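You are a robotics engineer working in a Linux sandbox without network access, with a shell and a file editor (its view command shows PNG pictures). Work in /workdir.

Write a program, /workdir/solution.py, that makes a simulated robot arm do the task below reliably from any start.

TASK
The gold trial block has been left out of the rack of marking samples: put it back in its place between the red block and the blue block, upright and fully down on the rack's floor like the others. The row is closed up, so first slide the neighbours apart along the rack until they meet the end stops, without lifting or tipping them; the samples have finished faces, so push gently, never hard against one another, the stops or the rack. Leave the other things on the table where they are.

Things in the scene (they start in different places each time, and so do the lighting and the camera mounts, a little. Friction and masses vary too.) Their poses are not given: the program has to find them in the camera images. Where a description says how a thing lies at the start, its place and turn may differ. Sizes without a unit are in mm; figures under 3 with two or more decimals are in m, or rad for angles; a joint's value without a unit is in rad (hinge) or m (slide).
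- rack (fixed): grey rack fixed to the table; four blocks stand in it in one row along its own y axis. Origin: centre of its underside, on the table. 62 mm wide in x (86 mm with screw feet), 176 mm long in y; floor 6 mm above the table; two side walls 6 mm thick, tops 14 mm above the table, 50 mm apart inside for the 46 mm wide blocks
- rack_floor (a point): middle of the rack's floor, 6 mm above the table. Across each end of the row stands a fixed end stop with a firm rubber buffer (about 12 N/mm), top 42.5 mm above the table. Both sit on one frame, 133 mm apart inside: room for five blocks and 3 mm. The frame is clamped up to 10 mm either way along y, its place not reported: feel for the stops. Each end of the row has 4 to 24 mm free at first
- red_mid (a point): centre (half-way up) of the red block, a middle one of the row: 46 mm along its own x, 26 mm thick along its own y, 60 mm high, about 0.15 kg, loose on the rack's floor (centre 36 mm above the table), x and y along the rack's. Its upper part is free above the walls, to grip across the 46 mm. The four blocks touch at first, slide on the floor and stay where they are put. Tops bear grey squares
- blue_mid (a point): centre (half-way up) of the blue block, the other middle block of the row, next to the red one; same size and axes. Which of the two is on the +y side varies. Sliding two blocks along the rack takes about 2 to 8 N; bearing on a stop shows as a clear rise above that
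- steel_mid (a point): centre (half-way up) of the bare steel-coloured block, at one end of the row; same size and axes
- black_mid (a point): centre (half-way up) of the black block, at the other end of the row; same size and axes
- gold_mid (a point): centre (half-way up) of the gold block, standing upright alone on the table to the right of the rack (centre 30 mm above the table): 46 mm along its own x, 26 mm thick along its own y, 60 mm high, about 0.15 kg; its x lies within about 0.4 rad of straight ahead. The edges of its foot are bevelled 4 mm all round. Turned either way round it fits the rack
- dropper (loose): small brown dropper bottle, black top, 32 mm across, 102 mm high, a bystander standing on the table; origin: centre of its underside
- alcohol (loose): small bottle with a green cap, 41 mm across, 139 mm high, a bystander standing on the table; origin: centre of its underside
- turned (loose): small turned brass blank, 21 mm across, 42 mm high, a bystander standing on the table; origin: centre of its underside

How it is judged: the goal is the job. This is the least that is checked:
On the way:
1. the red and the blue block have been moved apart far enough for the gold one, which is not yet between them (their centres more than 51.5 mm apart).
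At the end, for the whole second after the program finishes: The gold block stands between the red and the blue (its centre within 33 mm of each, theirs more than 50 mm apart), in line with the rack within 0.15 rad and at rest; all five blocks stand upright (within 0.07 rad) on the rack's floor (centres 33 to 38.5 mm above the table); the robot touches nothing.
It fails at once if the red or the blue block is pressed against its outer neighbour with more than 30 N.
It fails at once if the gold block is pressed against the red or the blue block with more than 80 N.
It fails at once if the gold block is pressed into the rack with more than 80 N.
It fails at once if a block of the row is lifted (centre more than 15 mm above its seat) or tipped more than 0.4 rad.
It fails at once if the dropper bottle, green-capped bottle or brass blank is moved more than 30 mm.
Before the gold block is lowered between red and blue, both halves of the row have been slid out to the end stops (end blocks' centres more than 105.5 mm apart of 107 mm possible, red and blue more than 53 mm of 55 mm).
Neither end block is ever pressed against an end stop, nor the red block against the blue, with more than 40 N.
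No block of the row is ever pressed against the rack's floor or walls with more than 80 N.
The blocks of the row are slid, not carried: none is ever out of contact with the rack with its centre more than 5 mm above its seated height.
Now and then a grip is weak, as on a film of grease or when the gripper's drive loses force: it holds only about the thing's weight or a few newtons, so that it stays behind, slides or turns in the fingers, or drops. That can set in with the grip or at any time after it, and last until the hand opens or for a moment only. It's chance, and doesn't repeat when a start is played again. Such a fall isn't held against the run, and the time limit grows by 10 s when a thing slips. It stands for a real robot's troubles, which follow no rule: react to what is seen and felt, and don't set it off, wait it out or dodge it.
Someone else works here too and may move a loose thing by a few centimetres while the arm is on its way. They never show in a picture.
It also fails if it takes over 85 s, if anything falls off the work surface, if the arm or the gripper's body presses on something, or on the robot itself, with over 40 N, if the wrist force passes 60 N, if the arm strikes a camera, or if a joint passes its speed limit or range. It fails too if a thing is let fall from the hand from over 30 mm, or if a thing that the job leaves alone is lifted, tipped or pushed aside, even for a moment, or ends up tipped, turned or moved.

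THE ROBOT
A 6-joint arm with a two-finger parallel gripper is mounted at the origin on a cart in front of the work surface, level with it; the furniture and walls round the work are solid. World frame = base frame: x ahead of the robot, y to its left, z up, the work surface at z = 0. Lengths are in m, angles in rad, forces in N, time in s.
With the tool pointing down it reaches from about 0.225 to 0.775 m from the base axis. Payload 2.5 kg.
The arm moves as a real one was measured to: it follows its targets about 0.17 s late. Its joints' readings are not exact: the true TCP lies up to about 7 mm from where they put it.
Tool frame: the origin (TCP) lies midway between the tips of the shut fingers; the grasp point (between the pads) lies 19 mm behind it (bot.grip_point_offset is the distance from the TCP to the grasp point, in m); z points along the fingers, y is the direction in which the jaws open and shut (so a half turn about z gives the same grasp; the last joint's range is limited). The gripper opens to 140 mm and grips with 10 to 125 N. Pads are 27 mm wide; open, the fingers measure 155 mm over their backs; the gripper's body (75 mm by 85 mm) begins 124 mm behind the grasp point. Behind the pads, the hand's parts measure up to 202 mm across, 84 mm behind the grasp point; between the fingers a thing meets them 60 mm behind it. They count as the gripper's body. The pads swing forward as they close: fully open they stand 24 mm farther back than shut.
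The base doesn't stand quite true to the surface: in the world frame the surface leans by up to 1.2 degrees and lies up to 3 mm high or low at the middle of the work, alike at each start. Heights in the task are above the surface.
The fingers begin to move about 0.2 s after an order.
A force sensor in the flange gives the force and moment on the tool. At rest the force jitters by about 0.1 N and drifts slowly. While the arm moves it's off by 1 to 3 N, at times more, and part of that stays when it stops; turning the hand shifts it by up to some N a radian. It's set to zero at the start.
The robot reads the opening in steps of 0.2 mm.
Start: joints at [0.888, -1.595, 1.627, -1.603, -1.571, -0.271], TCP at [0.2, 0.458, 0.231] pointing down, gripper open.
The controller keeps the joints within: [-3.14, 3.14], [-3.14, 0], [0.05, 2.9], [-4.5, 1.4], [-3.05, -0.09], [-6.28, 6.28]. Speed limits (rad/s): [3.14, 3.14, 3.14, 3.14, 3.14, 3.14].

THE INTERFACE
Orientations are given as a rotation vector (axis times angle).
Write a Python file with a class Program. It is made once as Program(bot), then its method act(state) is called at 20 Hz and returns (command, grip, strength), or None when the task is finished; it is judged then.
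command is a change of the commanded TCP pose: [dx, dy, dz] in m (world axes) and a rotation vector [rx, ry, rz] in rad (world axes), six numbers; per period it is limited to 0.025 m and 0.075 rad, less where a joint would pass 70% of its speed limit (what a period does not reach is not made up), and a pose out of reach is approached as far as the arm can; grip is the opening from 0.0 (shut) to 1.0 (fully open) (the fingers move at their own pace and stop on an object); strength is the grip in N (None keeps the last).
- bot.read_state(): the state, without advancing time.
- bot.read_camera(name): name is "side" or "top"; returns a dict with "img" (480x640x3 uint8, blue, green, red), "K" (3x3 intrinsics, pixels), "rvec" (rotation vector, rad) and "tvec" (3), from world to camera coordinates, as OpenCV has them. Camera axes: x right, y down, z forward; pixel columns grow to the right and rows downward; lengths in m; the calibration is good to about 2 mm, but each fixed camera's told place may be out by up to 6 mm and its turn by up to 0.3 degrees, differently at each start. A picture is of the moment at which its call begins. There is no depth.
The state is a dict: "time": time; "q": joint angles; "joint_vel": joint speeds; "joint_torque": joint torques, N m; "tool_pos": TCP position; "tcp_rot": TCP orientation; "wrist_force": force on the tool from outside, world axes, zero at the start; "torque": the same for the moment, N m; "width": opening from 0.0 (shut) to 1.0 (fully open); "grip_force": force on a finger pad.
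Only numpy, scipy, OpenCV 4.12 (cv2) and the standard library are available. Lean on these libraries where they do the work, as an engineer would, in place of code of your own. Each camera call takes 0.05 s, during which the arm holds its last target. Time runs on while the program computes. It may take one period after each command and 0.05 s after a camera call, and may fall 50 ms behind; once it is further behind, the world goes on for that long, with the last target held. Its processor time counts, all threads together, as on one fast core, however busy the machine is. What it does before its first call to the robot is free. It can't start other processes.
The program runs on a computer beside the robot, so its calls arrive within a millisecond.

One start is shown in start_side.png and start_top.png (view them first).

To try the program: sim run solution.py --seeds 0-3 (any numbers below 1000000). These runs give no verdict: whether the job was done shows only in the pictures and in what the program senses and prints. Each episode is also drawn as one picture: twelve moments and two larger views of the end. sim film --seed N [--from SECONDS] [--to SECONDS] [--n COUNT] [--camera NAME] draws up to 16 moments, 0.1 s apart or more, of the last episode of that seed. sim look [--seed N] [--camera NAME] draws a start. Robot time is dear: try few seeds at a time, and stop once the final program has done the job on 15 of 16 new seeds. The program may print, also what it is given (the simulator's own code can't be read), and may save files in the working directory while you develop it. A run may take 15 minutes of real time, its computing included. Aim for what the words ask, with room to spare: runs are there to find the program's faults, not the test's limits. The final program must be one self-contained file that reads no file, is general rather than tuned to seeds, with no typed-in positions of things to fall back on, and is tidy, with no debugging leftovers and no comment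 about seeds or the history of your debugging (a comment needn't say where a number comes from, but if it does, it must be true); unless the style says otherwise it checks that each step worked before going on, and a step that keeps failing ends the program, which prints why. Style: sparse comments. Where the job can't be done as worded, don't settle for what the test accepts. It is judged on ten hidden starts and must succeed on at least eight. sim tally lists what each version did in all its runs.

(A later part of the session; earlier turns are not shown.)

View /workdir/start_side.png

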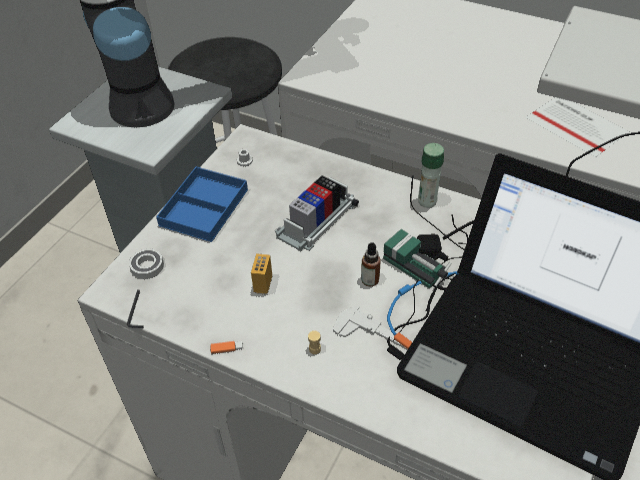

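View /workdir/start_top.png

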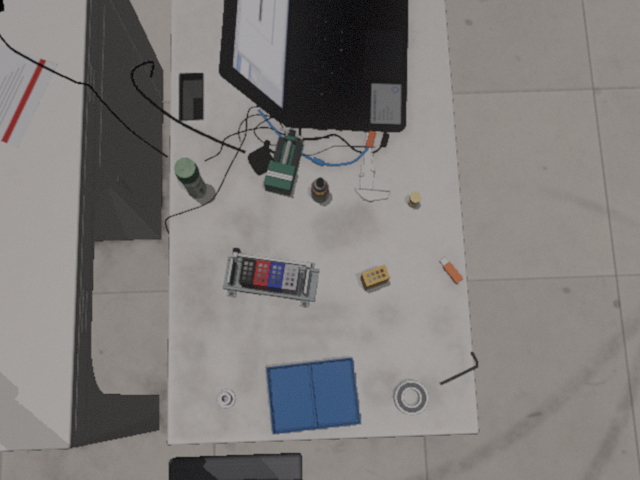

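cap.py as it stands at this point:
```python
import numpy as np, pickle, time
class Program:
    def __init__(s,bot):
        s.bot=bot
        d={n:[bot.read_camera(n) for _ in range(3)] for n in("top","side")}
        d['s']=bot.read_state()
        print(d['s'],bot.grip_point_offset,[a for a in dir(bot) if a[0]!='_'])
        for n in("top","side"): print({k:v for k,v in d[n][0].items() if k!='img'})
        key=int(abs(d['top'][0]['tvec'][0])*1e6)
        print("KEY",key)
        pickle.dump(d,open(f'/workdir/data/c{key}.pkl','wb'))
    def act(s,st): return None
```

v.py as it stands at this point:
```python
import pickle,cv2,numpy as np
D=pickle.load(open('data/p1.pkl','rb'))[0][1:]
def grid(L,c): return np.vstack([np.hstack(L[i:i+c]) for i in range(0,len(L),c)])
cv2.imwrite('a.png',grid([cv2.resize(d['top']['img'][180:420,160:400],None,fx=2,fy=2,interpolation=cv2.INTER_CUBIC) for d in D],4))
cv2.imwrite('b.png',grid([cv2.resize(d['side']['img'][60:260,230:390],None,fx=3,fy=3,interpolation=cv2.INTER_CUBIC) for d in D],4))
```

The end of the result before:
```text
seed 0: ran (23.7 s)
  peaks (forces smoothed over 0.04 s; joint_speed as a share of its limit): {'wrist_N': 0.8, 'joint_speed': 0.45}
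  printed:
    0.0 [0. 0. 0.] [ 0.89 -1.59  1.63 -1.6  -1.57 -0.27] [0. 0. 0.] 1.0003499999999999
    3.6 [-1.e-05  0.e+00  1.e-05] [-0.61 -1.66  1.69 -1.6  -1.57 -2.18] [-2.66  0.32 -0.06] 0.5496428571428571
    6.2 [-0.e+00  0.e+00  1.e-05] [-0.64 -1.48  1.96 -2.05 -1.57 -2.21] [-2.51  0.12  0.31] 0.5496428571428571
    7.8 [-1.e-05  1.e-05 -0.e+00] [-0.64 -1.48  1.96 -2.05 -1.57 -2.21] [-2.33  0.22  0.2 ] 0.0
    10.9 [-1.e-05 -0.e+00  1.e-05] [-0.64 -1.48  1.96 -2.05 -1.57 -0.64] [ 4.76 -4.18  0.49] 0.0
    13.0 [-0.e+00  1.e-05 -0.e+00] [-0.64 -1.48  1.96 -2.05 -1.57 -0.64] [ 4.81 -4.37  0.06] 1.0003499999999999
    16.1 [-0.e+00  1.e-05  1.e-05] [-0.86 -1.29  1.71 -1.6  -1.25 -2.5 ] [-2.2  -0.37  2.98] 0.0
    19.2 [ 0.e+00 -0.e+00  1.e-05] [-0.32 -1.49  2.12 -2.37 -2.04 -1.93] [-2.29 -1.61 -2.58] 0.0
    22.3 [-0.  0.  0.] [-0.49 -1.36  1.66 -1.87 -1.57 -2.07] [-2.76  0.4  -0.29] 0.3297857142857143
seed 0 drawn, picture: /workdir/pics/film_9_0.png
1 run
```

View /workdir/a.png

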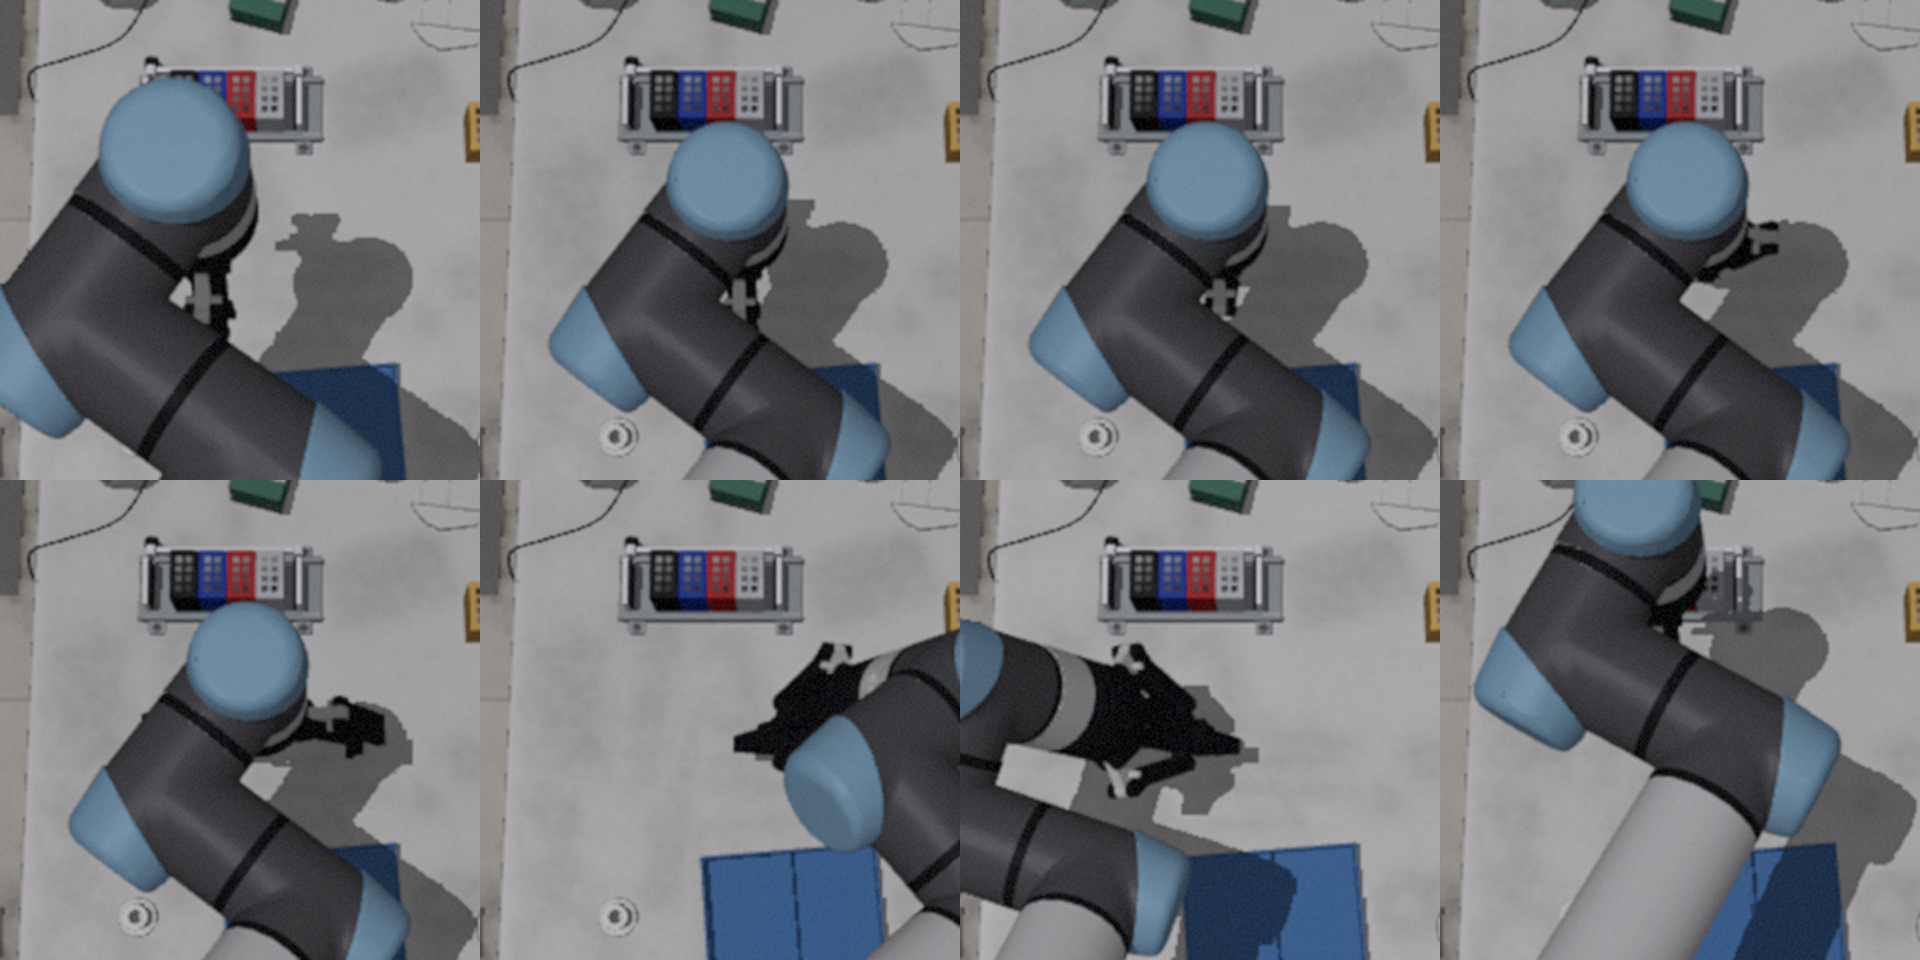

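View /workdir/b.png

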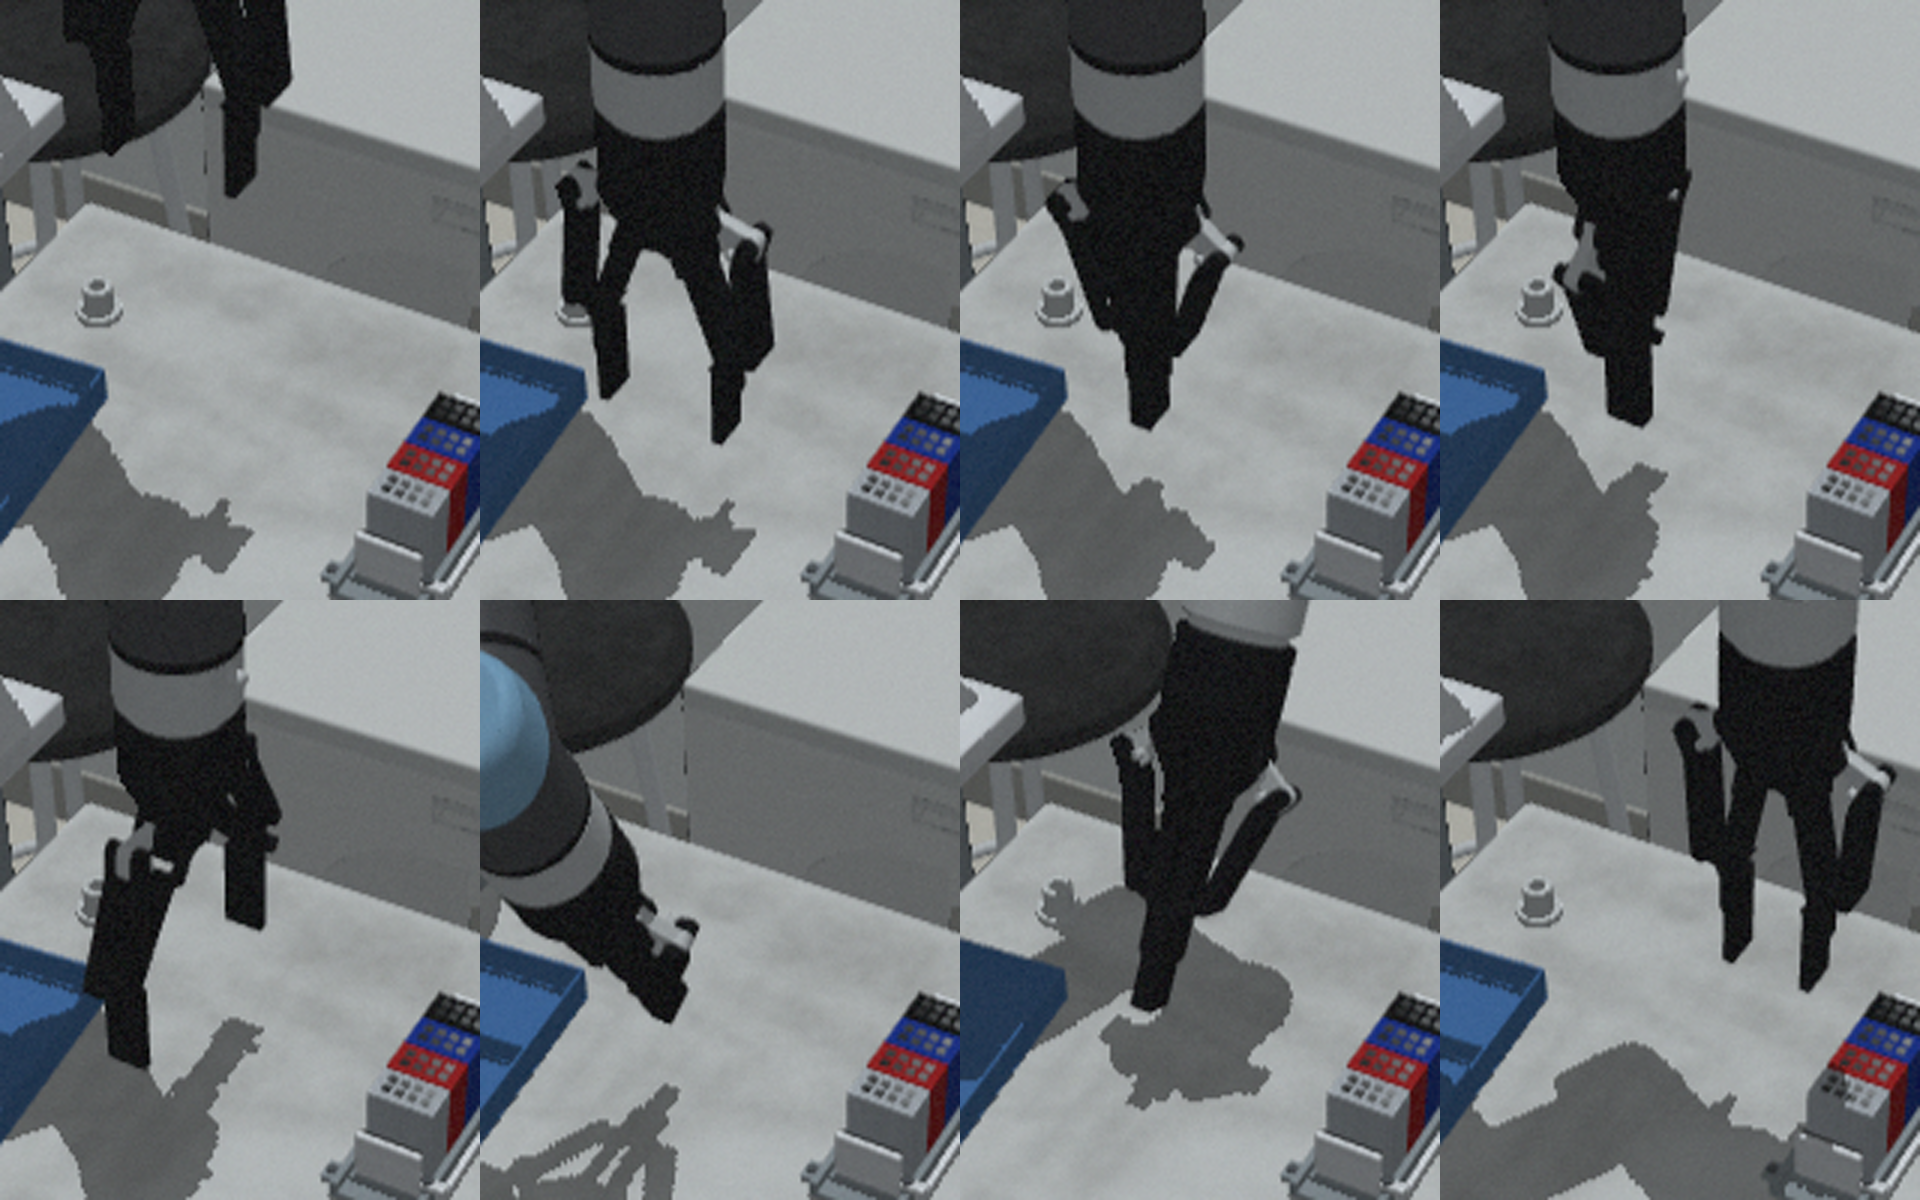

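```bash
cd /workdir; sim run cap.py --seeds 8-31 > o.txt; python3 - <<'E'
import re,os
t=open('o.txt').read()
for s,k in zip(re.findall(r'seed (\d+): ran',t),re.findall(r'KEY (\d+)',t)): os.rename(f'data/c{k}.pkl',f'data/s{s}.pkl')
E
cat > v.py <<'E'
import pickle,cv2,numpy as np
D=[pickle.load(open(f'data/s{i}.pkl','rb')) for i in range(8,32)]
def grid(L,c): return np.vstack([np.hstack(L[i:i+c]) for i in range(0,len(L),c)])
cv2.imwrite('a.png',grid([d['top'][0]['img'][120:420,160:480] for d in D],6))
O,L=pickle.load(open('data/p1.pkl','rb'))
z=lambda im:cv2.resize(im,None,fx=10,fy=10,interpolation=cv2.INTER_NEAREST)
cv2.imwrite('b.png',grid([z(O[7]['top']['img'][280:340,250:320]),z(O[7]['side']['img'][150:210,260:330]),z(O[0]['top']['img'][200:260,235:305]),z(O[3]['side']['img'][150:210,260:330])],2))
for s,p,g in L[100:160:2]: print(round(s['time'],2),s['tool_pos'].round(4),p.round(4),g,round(s['width'],3),round(s['grip_force'],1),s['wrist_force'].round(2),s['torque'].round(3))
E
python3 v.py
```

View /workdir/a.png

View /workdir/b.png

```text
5.2 [ 0.4692 -0.1788  0.0665] [ 0.47 -0.18  0.06] 0.55 0.55 0.0 [-2.71 -0.39 -0.69] [-0.043  0.079 -0.005]
5.3 [ 0.4696 -0.1795  0.0623] [ 0.47 -0.18  0.06] 0.55 0.55 0.0 [-2.16  0.19 -0.58] [-0.025  0.085  0.002]
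5.4 [ 0.4698 -0.1798  0.0607] [ 0.47 -0.18  0.06] 0.55 0.55 0.0 [-2.73  0.41 -0.23] [-0.033  0.091  0.009]
5.5 [ 0.4699 -0.1799  0.0602] [ 0.47 -0.18  0.06] 0.55 0.55 0.0 [-2.8  -0.04 -0.13] [-0.026  0.083  0.008]
5.6 [ 0.47   -0.18    0.0601] [ 0.47 -0.18  0.06] 0.55 0.55 0.0 [-2.78 -0.36  0.01] [-0.023  0.09   0.011]
5.7 [ 0.47 -0.18  0.06] [ 0.47 -0.18  0.06] 0.55 0.55 0.0 [-2.86  0.27  0.17] [-0.021  0.099  0.011]
5.8 [ 0.47 -0.18  0.06] [ 0.47 -0.18  0.06] 0.55 0.55 0.0 [-2.64  0.13  0.06] [-0.019  0.099  0.015]
5.9 [ 0.47 -0.18  0.06] [ 0.47 -0.18  0.06] 0.55 0.55 0.0 [-2.58  0.09  0.32] [-0.024  0.092  0.011]
6.0 [ 0.47 -0.18  0.06] [ 0.47 -0.18  0.06] 0.55 0.55 0.0 [-2.22  0.02  0.37] [-0.026  0.091  0.   ]
6.1 [ 0.47 -0.18  0.06] [ 0.47 -0.18  0.06] 0.55 0.55 0.0 [-2.54  0.31  0.45] [-0.028  0.086  0.004]
6.2 [ 0.47 -0.18  0.06] [ 0.47 -0.18  0.06] 0.55 0.55 0.0 [-2.51  0.12  0.31] [-0.029  0.088  0.008]
6.4 [ 0.47 -0.18  0.06] [ 0.47 -0.18  0.06] 0 0.55 0.0 [-2.67 -0.13  0.18] [-0.031  0.087  0.015]
6.5 [ 0.47 -0.18  0.06] [ 0.47 -0.18  0.06] 0 0.55 0.0 [-2.34  0.3   0.25] [-0.04   0.08   0.001]
6.6 [ 0.47 -0.18  0.06] [ 0.47 -0.18  0.06] 0 0.391 0.0 [-2.45 -0.09  0.2 ] [-0.023  0.083  0.006]
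6.7 [ 0.47 -0.18  0.06] [ 0.47 -0.18  0.06] 0 0.211 0.0 [-2.6   0.07  0.18] [-0.034  0.095  0.001]
6.8 [ 0.47 -0.18  0.06] [ 0.47 -0.18  0.06] 0 0.033 0.0 [-2.53  0.16  0.56] [-0.026  0.1    0.021]
6.9 [ 0.47 -0.18  0.06] [ 0.47 -0.18  0.06] 0 0.0 0.0 [-2.82 -0.25  0.49] [-0.025  0.091  0.002]
7.0 [ 0.47 -0.18  0.06] [ 0.47 -0.18  0.06] 0 0.0 0.0 [-2.59  0.47  0.24] [-0.027  0.095  0.006]
7.1 [ 0.47 -0.18  0.06] [ 0.47 -0.18  0.06] 0 0.0 0.0 [-2.55  0.3   0.2 ] [-0.027  0.086  0.008]
7.2 [ 0.47 -0.18  0.06] [ 0.47 -0.18  0.06] 0 0.0 0.0 [-2.51  0.25  0.05] [-0.023  0.088  0.006]
7.3 [ 0.47 -0.18  0.06] [ 0.47 -0.18  0.06] 0 0.0 0.0 [-2.49  0.15  0.21] [-0.026  0.087  0.01 ]
7.4 [ 0.47 -0.18  0.06] [ 0.47 -0.18  0.06] 0 0.0 0.0 [-2.51 -0.05  0.32] [-0.022  0.09   0.003]
7.5 [ 0.47 -0.18  0.06] [ 0.47 -0.18  0.06] 0 0.0 0.0 [-2.47 -0.24  0.23] [-0.045  0.093  0.009]
7.6 [ 0.47 -0.18  0.06] [ 0.47 -0.18  0.06] 0 0.0 0.0 [-2.64 -0.06  0.32] [-0.033  0.091  0.013]
7.7 [ 0.47 -0.18  0.06] [ 0.47 -0.18  0.06] 0 0.0 0.0 [-2.62 -0.08  0.34] [-0.022  0.085  0.008]
7.8 [ 0.47 -0.18  0.06] [ 0.47 -0.18  0.06] 0 0.0 0.0 [-2.33  0.22  0.2 ] [-0.04   0.096 -0.003]
8.0 [ 0.47 -0.18  0.06] [ 0.47 -0.18  0.06] 0 0.0 0.0 [-2.54  0.23  0.23] [-0.032  0.096  0.005]
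8.1 [ 0.47 -0.18  0.06] [ 0.47 -0.18  0.06] 0 0.0 0.0 [-2.12  0.59  0.53] [-0.019  0.092 -0.005]
8.2 [ 0.47 -0.18  0.06] [ 0.47 -0.18  0.06] 0 0.0 0.0 [-2.44  0.1   0.34] [-0.024  0.083  0.013]
8.3 [ 0.47 -0.18  0.06] [ 0.47 -0.18  0.06] 0 0.0 0.0 [-1.81  0.08  0.21] [-0.021  0.088  0.01 ]
```

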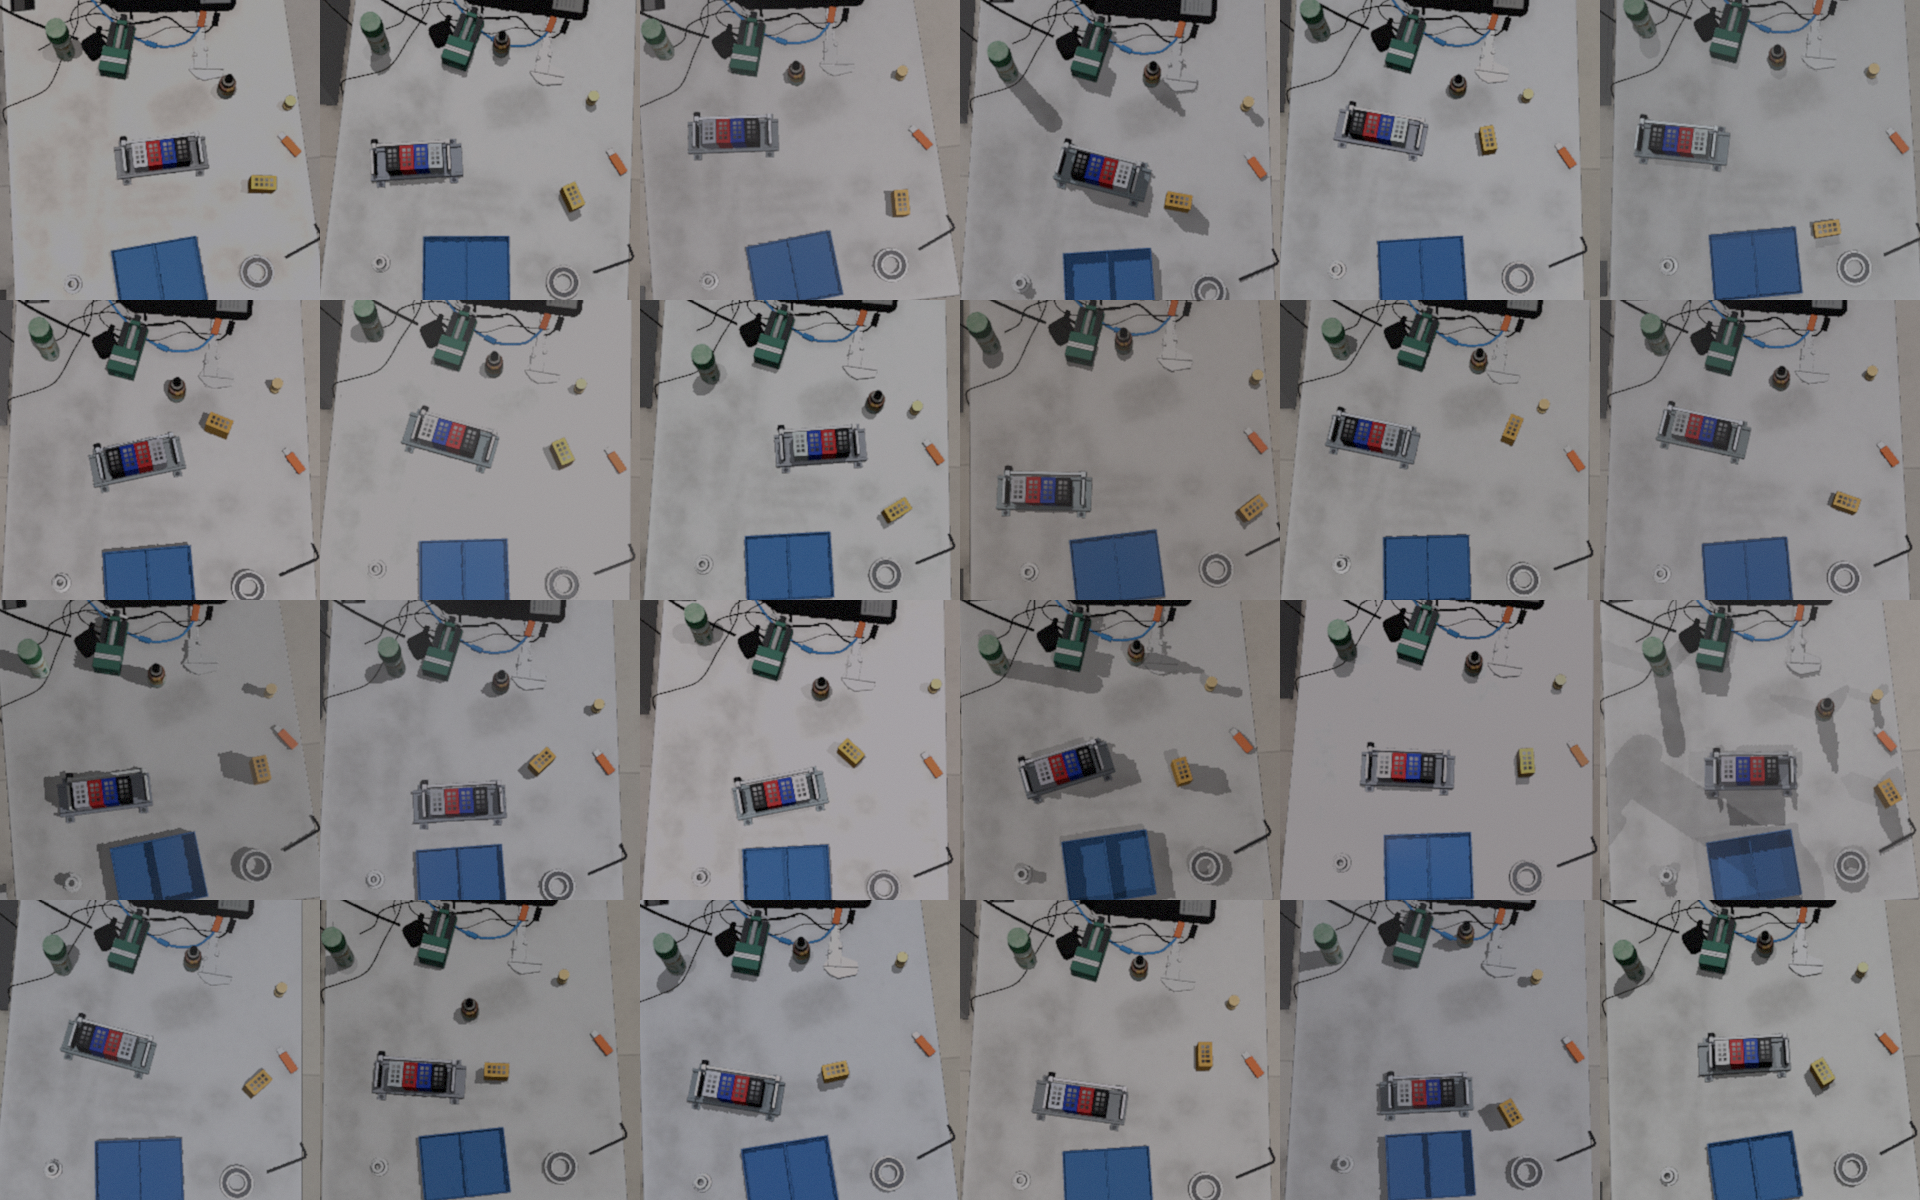

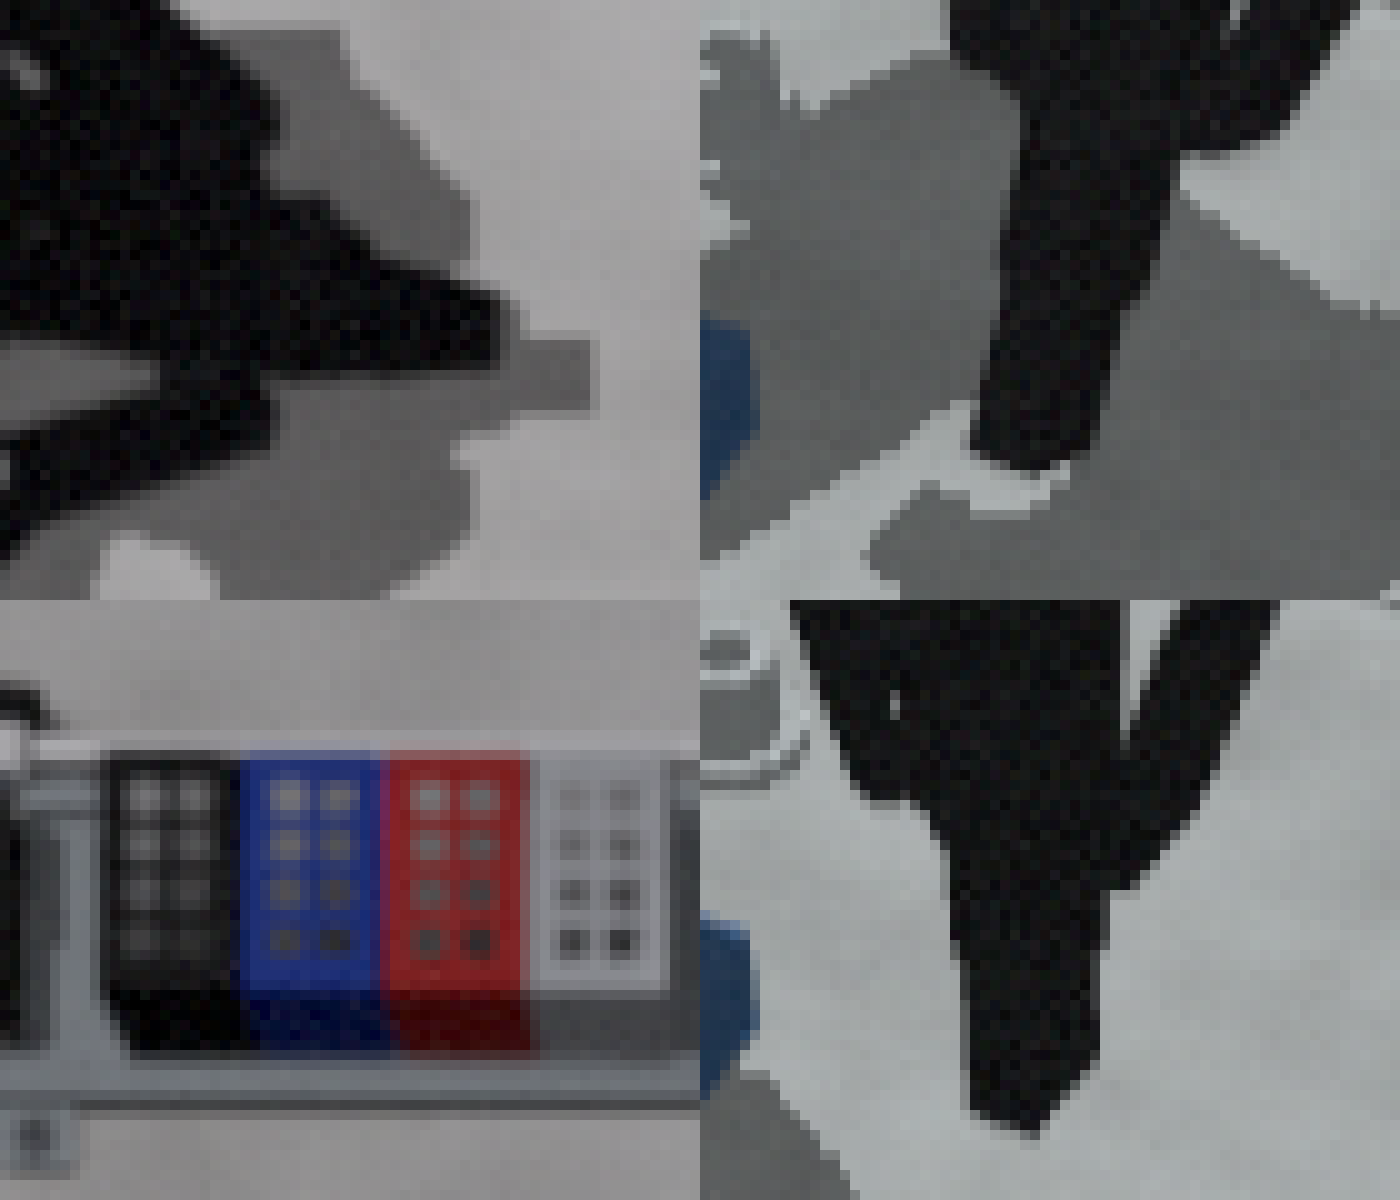

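```bash
cd /workdir; cat > vis.py <<'E'
"""Spread the row of samples to its end stops and seat the gold block in the gap."""
from collections import deque, namedtuple
from itertools import product

import cv2
import numpy as np
from scipy.optimize import least_squares
from scipy.spatial.transform import Rotation

cv2.setNumThreads(1)

MM = 1e-3
DT = 0.05
X, Y, Z = np.eye(3)
HALF = np.array([23, 13, 30]) * MM
CORNERS = np.array(list(product((-1, 1), repeat=3)))
RING = np.array([(-1, -1), (1, -1), (1, 1), (-1, 1)])
CAMERAS = ("top", "side")
OVERSAMPLE = 6
BLUR = {"top": 0.6, "side": 0.45}
SQ = [9.0, 4.5, 2.8]

Pose = namedtuple("Pose", "p R")
Row = namedtuple("Row", "p R spacing")


class Failure(Exception):
    pass


def turn(rotvec):
    return Rotation.from_rotvec(rotvec).as_matrix()


def rotvec(R):
    return Rotation.from_matrix(R).as_rotvec()


def heading(v):
    """Direction of a horizontal line, within a quarter turn of straight ahead."""
    return (np.arctan2(v[1], v[0]) + np.pi / 2) % np.pi - np.pi / 2


def hand(yaw, lean=0.0):
    """Tool pointing down, jaws along yaw, leaning about the jaw axis (positive: to the left)."""
    return turn(yaw * Z) @ turn(-lean * X) @ np.column_stack([Y, X, -Z])


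def ring(hx, hy, z):
    return np.column_stack([RING * (hx, hy), np.full(4, z)]) * MM


def place(pose, points):
    return pose.p + points @ pose.R.T


# ---------------------------------------------------------------- vision

def block_faces():
    top, waist, foot = ring(23, 13, 30), ring(23, 13, -26), ring(19, 9, -30)
    faces = [top, foot[::-1]]
    for low, high in ((waist, top), (foot, waist)):
        faces += [np.array([low[i - 1], low[i], high[i], high[i - 1]]) for i in range(4)]
    squares = [ring(SQ[2], SQ[2], 30) + np.array([i * SQ[0], j * SQ[1], 0]) * MM
               for i in (-1.5, -0.5, 0.5, 1.5) for j in (-1, 1)]
    return np.array(faces + squares), len(faces)


FACES, N_COLOURED = block_faces()
NORMALS = np.cross(FACES[:, 1] - FACES[:, 0], FACES[:, 2] - FACES[:, 1])


class View:
    """One picture, with the camera's pose corrected to agree with the arm."""

    def __init__(self, name, shot, correction):
        self.name, self.K = name, shot["K"]
        self.told_R = turn(shot["rvec"])
        self.told_eye = -self.told_R.T @ shot["tvec"]
        self.correct(correction)
        img = shot["img"].astype(np.float32)
        sample = img[120:400:4, 170:450:4].reshape(-1, 3)
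        level = sample.min(axis=1)
        white = np.median(sample[level >= np.median(level)], axis=0)
        self.img = img / white

    def correct(self, correction):
        self.eye = self.told_eye + correction[:3]
        self.R = self.told_R @ turn(correction[3:])

    def project(self, points):
        h = (points - self.eye) @ (self.K @ self.R).T
        return h[..., :2] / h[..., 2:]

    def at_height(self, pixels, z):
        rays = np.insert(np.asarray(pixels, float), 2, 1, axis=-1) @ np.linalg.inv(self.K @ self.R).T
        return self.eye + rays * (z - self.eye[2]) / rays[..., 2:]

    def blobs(self, hue, spread, z):
        """(area, centre, yaw of the long side) of the patches of one hue, largest first."""
        h, s, v = cv2.split(cv2.cvtColor(self.img, cv2.COLOR_BGR2HSV))
        mask = (abs((h - hue + 180) % 360 - 180) < spread) & (s > 0.3) & (s * v > 0.13)
        mask = cv2.morphologyEx(mask.astype(np.uint8), cv2.MORPH_CLOSE, np.ones((3, 3)))
        found = []
        for contour in cv2.findContours(mask, cv2.RETR_EXTERNAL, cv2.CHAIN_APPROX_SIMPLE)[0]:
            if cv2.contourArea(contour) > 60:
                outline = self.at_height(cv2.convexHull(contour)[:, 0], z)[:, :2].astype(np.float32)
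                centre, (a, b), angle = cv2.minAreaRect(outline / np.float32(MM))
                found.append((cv2.contourArea(outline), np.append(np.array(centre) * MM, z),
                              np.radians(angle + 90 * (b > a))))
        return sorted(found, key=lambda blob: -blob[0])


class Patch:
    """The pixels round some convex solids, less those that other solids may hide."""

    def __init__(self, view, solids, hidden=(), margin=4):
        self.view = view
        uv = view.project(np.vstack(solids))
        limit = np.array(view.img.shape[1::-1])
        self.low = np.clip(uv.min(axis=0).astype(int) - margin - 1, 0, limit - 2)
        high = np.clip(uv.max(axis=0).astype(int) + margin + 3, self.low + 2, limit)
        self.img = view.img[self.low[1]:high[1], self.low[0]:high[0]]
        self.shape = np.array(self.img.shape[:2])
        disc = cv2.getStructuringElement(cv2.MORPH_ELLIPSE, (2 * margin + 1,) * 2)
        self.used = (cv2.dilate(self.silhouette(solids), disc) > 0.5) & (self.silhouette(hidden) < 0.1)

    def canvas(self):
        return np.zeros(self.shape * OVERSAMPLE, np.uint8)

    def fixed_point(self, points):
        uv = (self.view.project(points) - self.low + 0.5) * OVERSAMPLE - 0.5
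        return np.round(uv * 16).astype(np.int32)

    def coverage(self, mask):
        small = cv2.resize(mask, tuple(self.shape[::-1]), interpolation=cv2.INTER_AREA)
        return cv2.GaussianBlur(small.astype(np.float32) / 255, (5, 5), BLUR[self.view.name])

    def silhouette(self, solids):
        canvas = self.canvas()
        for solid in solids:
            cv2.fillConvexPoly(canvas, cv2.convexHull(self.fixed_point(solid)), 255, shift=4)
        return self.coverage(canvas)

    def chroma(self):
        b, g, r = self.img[self.used].T
        return np.column_stack([r - (g + b) / 2, 0.87 * (g - b)])

    def colour_error(self, blocks):
        """Misfit of (pose, coloured) blocks; each face takes whatever colour suits it best."""
        labels, count = self.canvas(), 0
        eyes = [(self.view.eye - pose.p) @ pose.R for pose, _ in blocks]
        for i in np.argsort([-abs(eye[1]) for eye in eyes]):
            pose, coloured = blocks[i]
            quads = self.fixed_point(place(pose, FACES))
            for k in np.flatnonzero(((eyes[i] - FACES[:, 0]) * NORMALS).sum(axis=1) > 0):
                painted = bool(coloured and k < N_COLOURED)
                count += painted
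                cv2.fillConvexPoly(labels, quads[k], count * painted, shift=4)
        A = np.column_stack([self.coverage(cv2.inRange(labels, k, k))[self.used]
                             for k in range(1, count + 1)])
        chroma = self.chroma()
        colours = np.linalg.solve(A.T @ A + 0.1 * np.eye(count), A.T @ chroma)
        return (A @ colours - chroma).ravel()


def refine(error, start, steps, rounds=6):
    """Robust least squares, differentiated over steps larger than the drawing's grain."""
    steps = np.asarray(steps)

    def scaled(u):
        return error(start + u * steps)

    def jacobian(u):
        return np.column_stack([(scaled(u + d) - scaled(u - d)) / 2 for d in np.eye(len(u))])

    origin = np.full(len(steps), 5.0)
    fit = least_squares(lambda u: scaled(u - origin), origin, lambda u: jacobian(u - origin),
                        loss="soft_l1", f_scale=0.15, max_nfev=rounds, ftol=3e-3)
    return start + (fit.x - origin) * steps


def fit_blocks(views, build, start, steps, hidden=lambda view: (), margins=(8, 3), slack=None, rounds=6):
    """Fit the parameters of build(); also returns the share of the colour left unexplained."""
    x = start = np.asarray(start, float)
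    pull = np.zeros(len(x)) if slack is None else 0.15 / np.asarray(slack)
    for margin in margins:
        solids = [place(pose, CORNERS * HALF) for pose, coloured in build(x) if coloured]
        patches = [Patch(view, solids, hidden(view), margin) for view in views]

        def error(x):
            blocks = build(x)
            return np.concatenate([patch.colour_error(blocks) for patch in patches] + [pull * (x - start)])

        x = refine(error, x, steps, rounds)
    misfit = max((np.sum(patch.colour_error(build(x)) ** 2) + 1) / (np.sum(patch.chroma() ** 2) + 1)
                 for patch in patches)
    return x, misfit


def row_blocks(row):
    return [(Pose(row.p + side * (row.spacing / 2 + k * 2 * HALF[1]) * row.R[:, 1], row.R), k == 0)
            for side in (-1, 1) for k in (0, 1)]


def near_wall(row, view):
    side = np.sign((view.eye - row.p) @ row.R[:, 0])
    return place(row, (CORNERS * (8, 88, 9) + (side * 31, 0, -27)) * MM)


def spot_row(top):
    z = 56 * MM
    reds, blues = ([centre for area, centre, _ in top.blobs(hue, spread, z) if 6e-4 < area < 3e-3]
                   for hue, spread in ((358, 12), (232, 12)))
    pairs = [(r, b) for r, b in product(reds, blues) if 15 * MM < np.linalg.norm(r - b) < 70 * MM]
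    if not pairs:
        raise Failure("the red and blue blocks are not in sight")
    red, blue = pairs[0]
    middle = top.at_height(top.project((red + blue) / 2), 40 * MM) - 4 * MM * Z
    return Row(middle, turn(heading(np.cross(red - blue, Z)) * Z), np.linalg.norm(red - blue))


def fit_row(views, guess):
    def row(x):
        return Row(x[:3], turn(x[3] * Z), x[4])

    x, misfit = fit_blocks(views, lambda x: row_blocks(row(x)),
                           [*guess.p, heading(guess.R[:, 0]), guess.spacing],
                           [0.7 * MM] * 3 + [0.02, MM], lambda view: [near_wall(guess, view)])
    return row(x), misfit


def fit_gold(views, guess, hidden=(), **options):
    def pose(x):
        return Pose(x[:3], turn(x[3] * Z) @ guess.R)

    x, misfit = fit_blocks(views, lambda x: [(pose(x), True)], [*guess.p, 0],
                           [0.7 * MM] * 3 + [0.03], lambda view: hidden, **options)
    return pose(x), misfit


TIPS = [13.5, 7.5, 12.5]


def find_fingertips(view, tool):
    """Pixel of the TCP, from the outline of the shut, black fingers; None if it is not clear."""
    fingers = place(tool, np.vstack([ring(TIPS[0], TIPS[1], 0), ring(TIPS[0], TIPS[2], -50)]))
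    patch = Patch(view, [fingers], margin=20)
    grey = patch.img.max(axis=2)
    black = np.percentile(grey, 8)
    backdrop = np.maximum(cv2.dilate(grey, np.ones((3, 3))), black + 0.2)
    dark = np.clip((backdrop - grey) / (backdrop - black), 0, 1).astype(np.float32)
    dark *= cv2.dilate((grey < black + 0.12).astype(np.uint8), np.ones((3, 3)))
    knuckles = place(tool, (CORNERS * (18, 40, 30) - (0, 0, 82)) * MM)
    tips = place(tool, np.vstack([ring(TIPS[0], TIPS[1], 0), ring(TIPS[0], TIPS[2], -35)]))
    used = (cv2.dilate(patch.silhouette([tips]), np.ones((9, 9))) > 0.5) & (patch.silhouette([knuckles]) < 0.5)
    reach = 14
    inner = np.s_[reach:-reach, reach:-reach]
    scores = cv2.matchTemplate(dark, patch.silhouette([fingers])[inner], cv2.TM_SQDIFF,
                               mask=used[inner].astype(np.float32))
    shift = np.array(cv2.minMaxLoc(scores)[2]) - reach
    used = np.roll(used, shift[::-1], axis=(0, 1))
    per_pixel = view.R[:2] * ((tool.p - view.eye) @ view.R[2]) / view.K[0, 0]

    def error(x):
        return (patch.silhouette([fingers + x @ per_pixel]) - dark)[used].astype(float)

    shift = refine(error, shift, [0.4, 0.4])
    return view.project(tool.p) + shift, np.sqrt(np.mean(error(shift) ** 2))
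E
cat > t1.py <<'E'
from vis import *
import vis,pickle,time
np.set_printoptions(precision=4,suppress=True)
for i in range(32):
    d=pickle.load(open(f'data/s{i}.pkl','rb'))
    V=[View(n,d[n][0],np.zeros(6)) for n in CAMERAS]
    t=time.process_time()
    g=spot_row(V[0]); out=[]
    bl=V[0].blobs(44,16,.03)
    for v in V:
        x,m=fit_blocks([v],lambda x:row_blocks(Row(np.r_[x[:2],.036],turn(x[2]*Z),x[3])),[*g.p[:2],heading(g.R[:,0]),g.spacing],[.0007,.0007,.02,.001],lambda v:[near_wall(g,v)],margins=(10,6,3))
        y,m2=fit_blocks([v],lambda x:[(Pose(np.r_[x[:2],.03],turn(x[2]*Z)),True)],[*bl[0][1][:2],bl[0][2]],[.0007,.0007,.03],margins=(10,6,3))
        out.append(np.r_[x,y,m,m2])
    print(i,out[0],(out[1]-out[0])[:7],out[1][7:],[int(b[0]*1e6) for b in bl],round(time.process_time()-t,2))
E
python3 -c "
import numpy as np;np.set_printoptions(linewidth=250);exec(open('t1.py').read())"
```

```text
0 [ 0.6302 -0.1409 -0.0046  0.0263  0.6007 -0.377   3.1593  0.0284  0.0363] [ 0.0025  0.0024  0.0104  0.0005 -0.0042  0.0012  0.0079] [0.4323 0.0315] [1648, 375] 0.27
1 [ 0.595  -0.1047  0.2246  0.0264  0.5677 -0.3211  1.9151  0.0279  0.0396] [ 0.0024  0.0037  0.0463  0.0184  0.0064 -0.0041 -0.0028] [0.6556 0.2331] [1609, 368] 0.3
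2 [ 0.5197 -0.0991 -0.2042  0.0264  0.5308 -0.4245  0.5635  0.0277  0.0342] [ 0.0008 -0.0008  0.0095  0.0002  0.0036 -0.0006  0.0237] [0.0527 0.0368] [1692, 378] 0.26
3 [ 0.5358 -0.2195  0.0432  0.0261  0.4463 -0.3645  3.0631  0.0286  0.0403] [ 0.0075 -0.0016 -0.0049  0.0001  0.0017 -0.0008  0.0107] [0.0675 0.3121] [1392, 396] 0.25
4 [ 0.5807 -0.1134  0.0135  0.0263  0.4644 -0.3264  3.0997  0.0292  0.0435] [ 0.0038 -0.0009  0.0181  0.0081  0.0021 -0.0017 -0.0331] [0.2505 0.4566] [1288] 0.25
5 [ 0.6169 -0.2081 -0.1096  0.0262  0.5748 -0.3954  3.0877  0.0359  0.0445] [-0.0011  0.0011  0.0061  0.0006  0.0007 -0.0021  0.0221] [0.0511 0.0356] [1488] 0.23
6 [ 0.5777 -0.2468 -0.06    0.0262  0.4789 -0.435   2.3461  0.0285  0.0476] [ 0.0066  0.0045 -0.0019  0.0003  0.0076  0.0038 -0.0072] [0.0501 0.0362] [1244] 0.27
7 [ 0.5285 -0.1372 -0.1329  0.0263  0.4662 -0.4017  2.9735  0.0292  0.038 ] [-0.0027 -0.0018  0.0025  0.0002 -0.0012 -0.0036  0.0071] [0.0628 0.0379] [1471, 385] 0.22
8 [ 0.5378 -0.2466  0.0295  0.0262  0.4651 -0.4273  1.4462  0.0278  0.0543] [ 0.0036 -0.0065  0.0022  0.      0.0049 -0.0075  0.0124] [0.0641 0.042 ] [1500] 0.27
9 [ 0.5189 -0.1066  0.1362  0.0264  0.4698 -0.4035  0.4802  0.0252  0.0436] [-0.0022 -0.0012  0.011   0.0005  0.001  -0.0009  0.0015] [0.4485 0.3415] [1524] 0.23
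10 [ 0.5864 -0.1293 -0.0777  0.0262  0.4172 -0.4265  3.0847  0.0365  0.0382] [-0.0027  0.0069  0.0073  0.0006  0.0008  0.0012  0.0033] [0.0559 0.0326] [1463, 377] 0.23
11 [ 0.5119 -0.2046 -0.2344  0.0262  0.4587 -0.3437  1.4067  0.0224  0.0372] [ 0.0017  0.0008  0.0357  0.0005  0.0111 -0.0031  0.0139] [0.419  0.0294] [1504, 391] 0.24
12 [ 0.5818 -0.1306 -0.1651  0.0264  0.563  -0.3356  0.1675  0.0281  0.0482] [-0.0038 -0.0013  0.0233  0.0088 -0.0019 -0.0061  0.0266] [0.2302 0.0394] [1496] 0.31
13 [ 0.5474 -0.0825 -0.1193  0.0264  0.3819 -0.3475  1.705   0.0291  0.0333] [-0.0005 -0.0003  0.0025  0.0007  0.0011 -0.0027 -0.0103] [0.4357 0.4577] [1248] 0.25
14 [ 0.5388 -0.1897  0.2141  0.0261  0.603  -0.3425  1.1669  0.0243  0.0396] [-0.0008  0.0052  0.0671  0.0076  0.0038 -0.0146  0.0228] [0.7697 0.0357] [1727, 404] 0.29
15 [ 0.5635 -0.1763 -0.2263  0.0262  0.5427 -0.3842  0.4588  0.027   0.0483] [ 0.0015 -0.0034  0.0006  0.0004  0.0021 -0.0038  0.0114] [0.0548 0.0401] [1242] 0.27
16 [ 0.5416 -0.2788  0.0968  0.0263  0.422  -0.4206  2.1434  0.0252  0.0368] [ 0.0085 -0.0042  0.008   0.0001  0.0068  0.0012 -0.0068] [0.0602 0.2498] [1336] 0.28
17 [ 0.455  -0.0887 -0.0693  0.0261  0.4071 -0.4637  2.1722  0.0282  0.0294] [-0.0024 -0.001   0.0357  0.0042  0.0017 -0.0068 -0.0042] [0.5641 0.2337] [1387] 0.26
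18 [ 0.56   -0.0964 -0.154   0.0263  0.5871 -0.3617  2.7824  0.0326  0.0436] [-0.0041  0.0012  0.0091  0.0005 -0.0024 -0.0015  0.011 ] [0.0503 0.0354] [1405, 359] 0.28
19 [ 0.5865 -0.1287 -0.2145  0.0262  0.4482 -0.3956  1.22    0.0387  0.0409] [-0.0033  0.0022 -0.0135  0.0069  0.0042 -0.0145  0.0168] [0.6229 0.0406] [1456, 402] 0.28
20 [ 0.4709 -0.1422  0.0155  0.0263  0.4806 -0.4353  0.086   0.0339  0.0388] [ 0.0019  0.0028 -0.016   0.0007  0.0091 -0.0041  0.0017] [0.6645 0.0299] [1354] 0.2
21 [ 0.4639 -0.2101  0.0655  0.0262  0.5419 -0.3643  2.3233  0.028   0.0337] [ 0.0009  0.0001  0.0085  0.0007 -0.0019 -0.0033  0.4352] [0.8001 0.3972] [1404, 340] 0.22
22 [ 0.4738 -0.2046  0.2168  0.0263  0.5542 -0.3357  0.8404  0.0247  0.0446] [-0.0023  0.0026  0.01    0.0004 -0.0018  0.0029  0.0151] [0.0698 0.0435] [1531] 0.24
23 [ 0.5091 -0.1566  0.2338  0.0261  0.4856 -0.3711  0.2075  0.0246  0.0295] [ 0.0025  0.0014 -0.0109  0.0009 -0.0026 -0.002   0.018 ] [0.4755 0.0311] [1570, 406] 0.26
24 [ 0.4891 -0.1643  0.0046  0.0261  0.5101 -0.3811  0.0949  0.0245  0.0671] [ 0.0009 -0.0021  0.006  -0.0112  0.0012 -0.0088  0.2312] [0.6784 0.3708] [1334] 0.32
25 [ 0.4907 -0.2292 -0.0623  0.0261  0.4298 -0.4789  0.4366  0.0277  0.0338] [0.0074 0.0037 0.0168 0.0068 0.0075 0.0047 0.0053] [0.2139 0.0321] [1558] 0.34
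26 [ 0.5466 -0.1457 -0.22    0.0262  0.4825 -0.4276  2.3245  0.0247  0.0302] [ 0.0017  0.002  -0.0011  0.0004  0.005  -0.0042  0.0026] [0.6285 0.2534] [1354, 333] 0.25
27 [ 0.4836 -0.1399 -0.0864  0.0261  0.4908 -0.2859  1.5001  0.034   0.0373] [ 0.      0.0038 -0.0026  0.0005 -0.0004  0.0034 -0.0005] [0.0643 0.0348] [1407, 371] 0.21
28 [ 0.4775 -0.1252 -0.2299  0.0262  0.4964 -0.3102  1.7097  0.026   0.0397] [-0.0014  0.0011 -0.0126  0.0002  0.0051 -0.0092  0.0137] [0.5292 0.0355] [1506] 0.27
29 [ 0.4605 -0.1639 -0.1113  0.0261  0.5489 -0.3922  3.153   0.0307  0.0458] [ 0.0049  0.0003  0.0005  0.0008  0.0044 -0.002   0.015 ] [0.0626 0.0391] [1484, 362, 253] 0.25
30 [ 0.4417 -0.2145  0.0683  0.0259  0.4087 -0.3686  0.5353  0.0326  0.0327] [ 0.0007  0.0005  0.0168  0.0004  0.0101 -0.0004  0.0152] [0.4882 0.025 ] [1409, 387] 0.21
31 [ 0.5387 -0.2135 -0.0134  0.0261  0.492  -0.3559  0.4558  0.0282  0.0447] [-0.0021  0.0004 -0.0238  0.0007 -0.0032 -0.0079 -0.0796] [0.7933 0.325 ] [1525] 0.25
```

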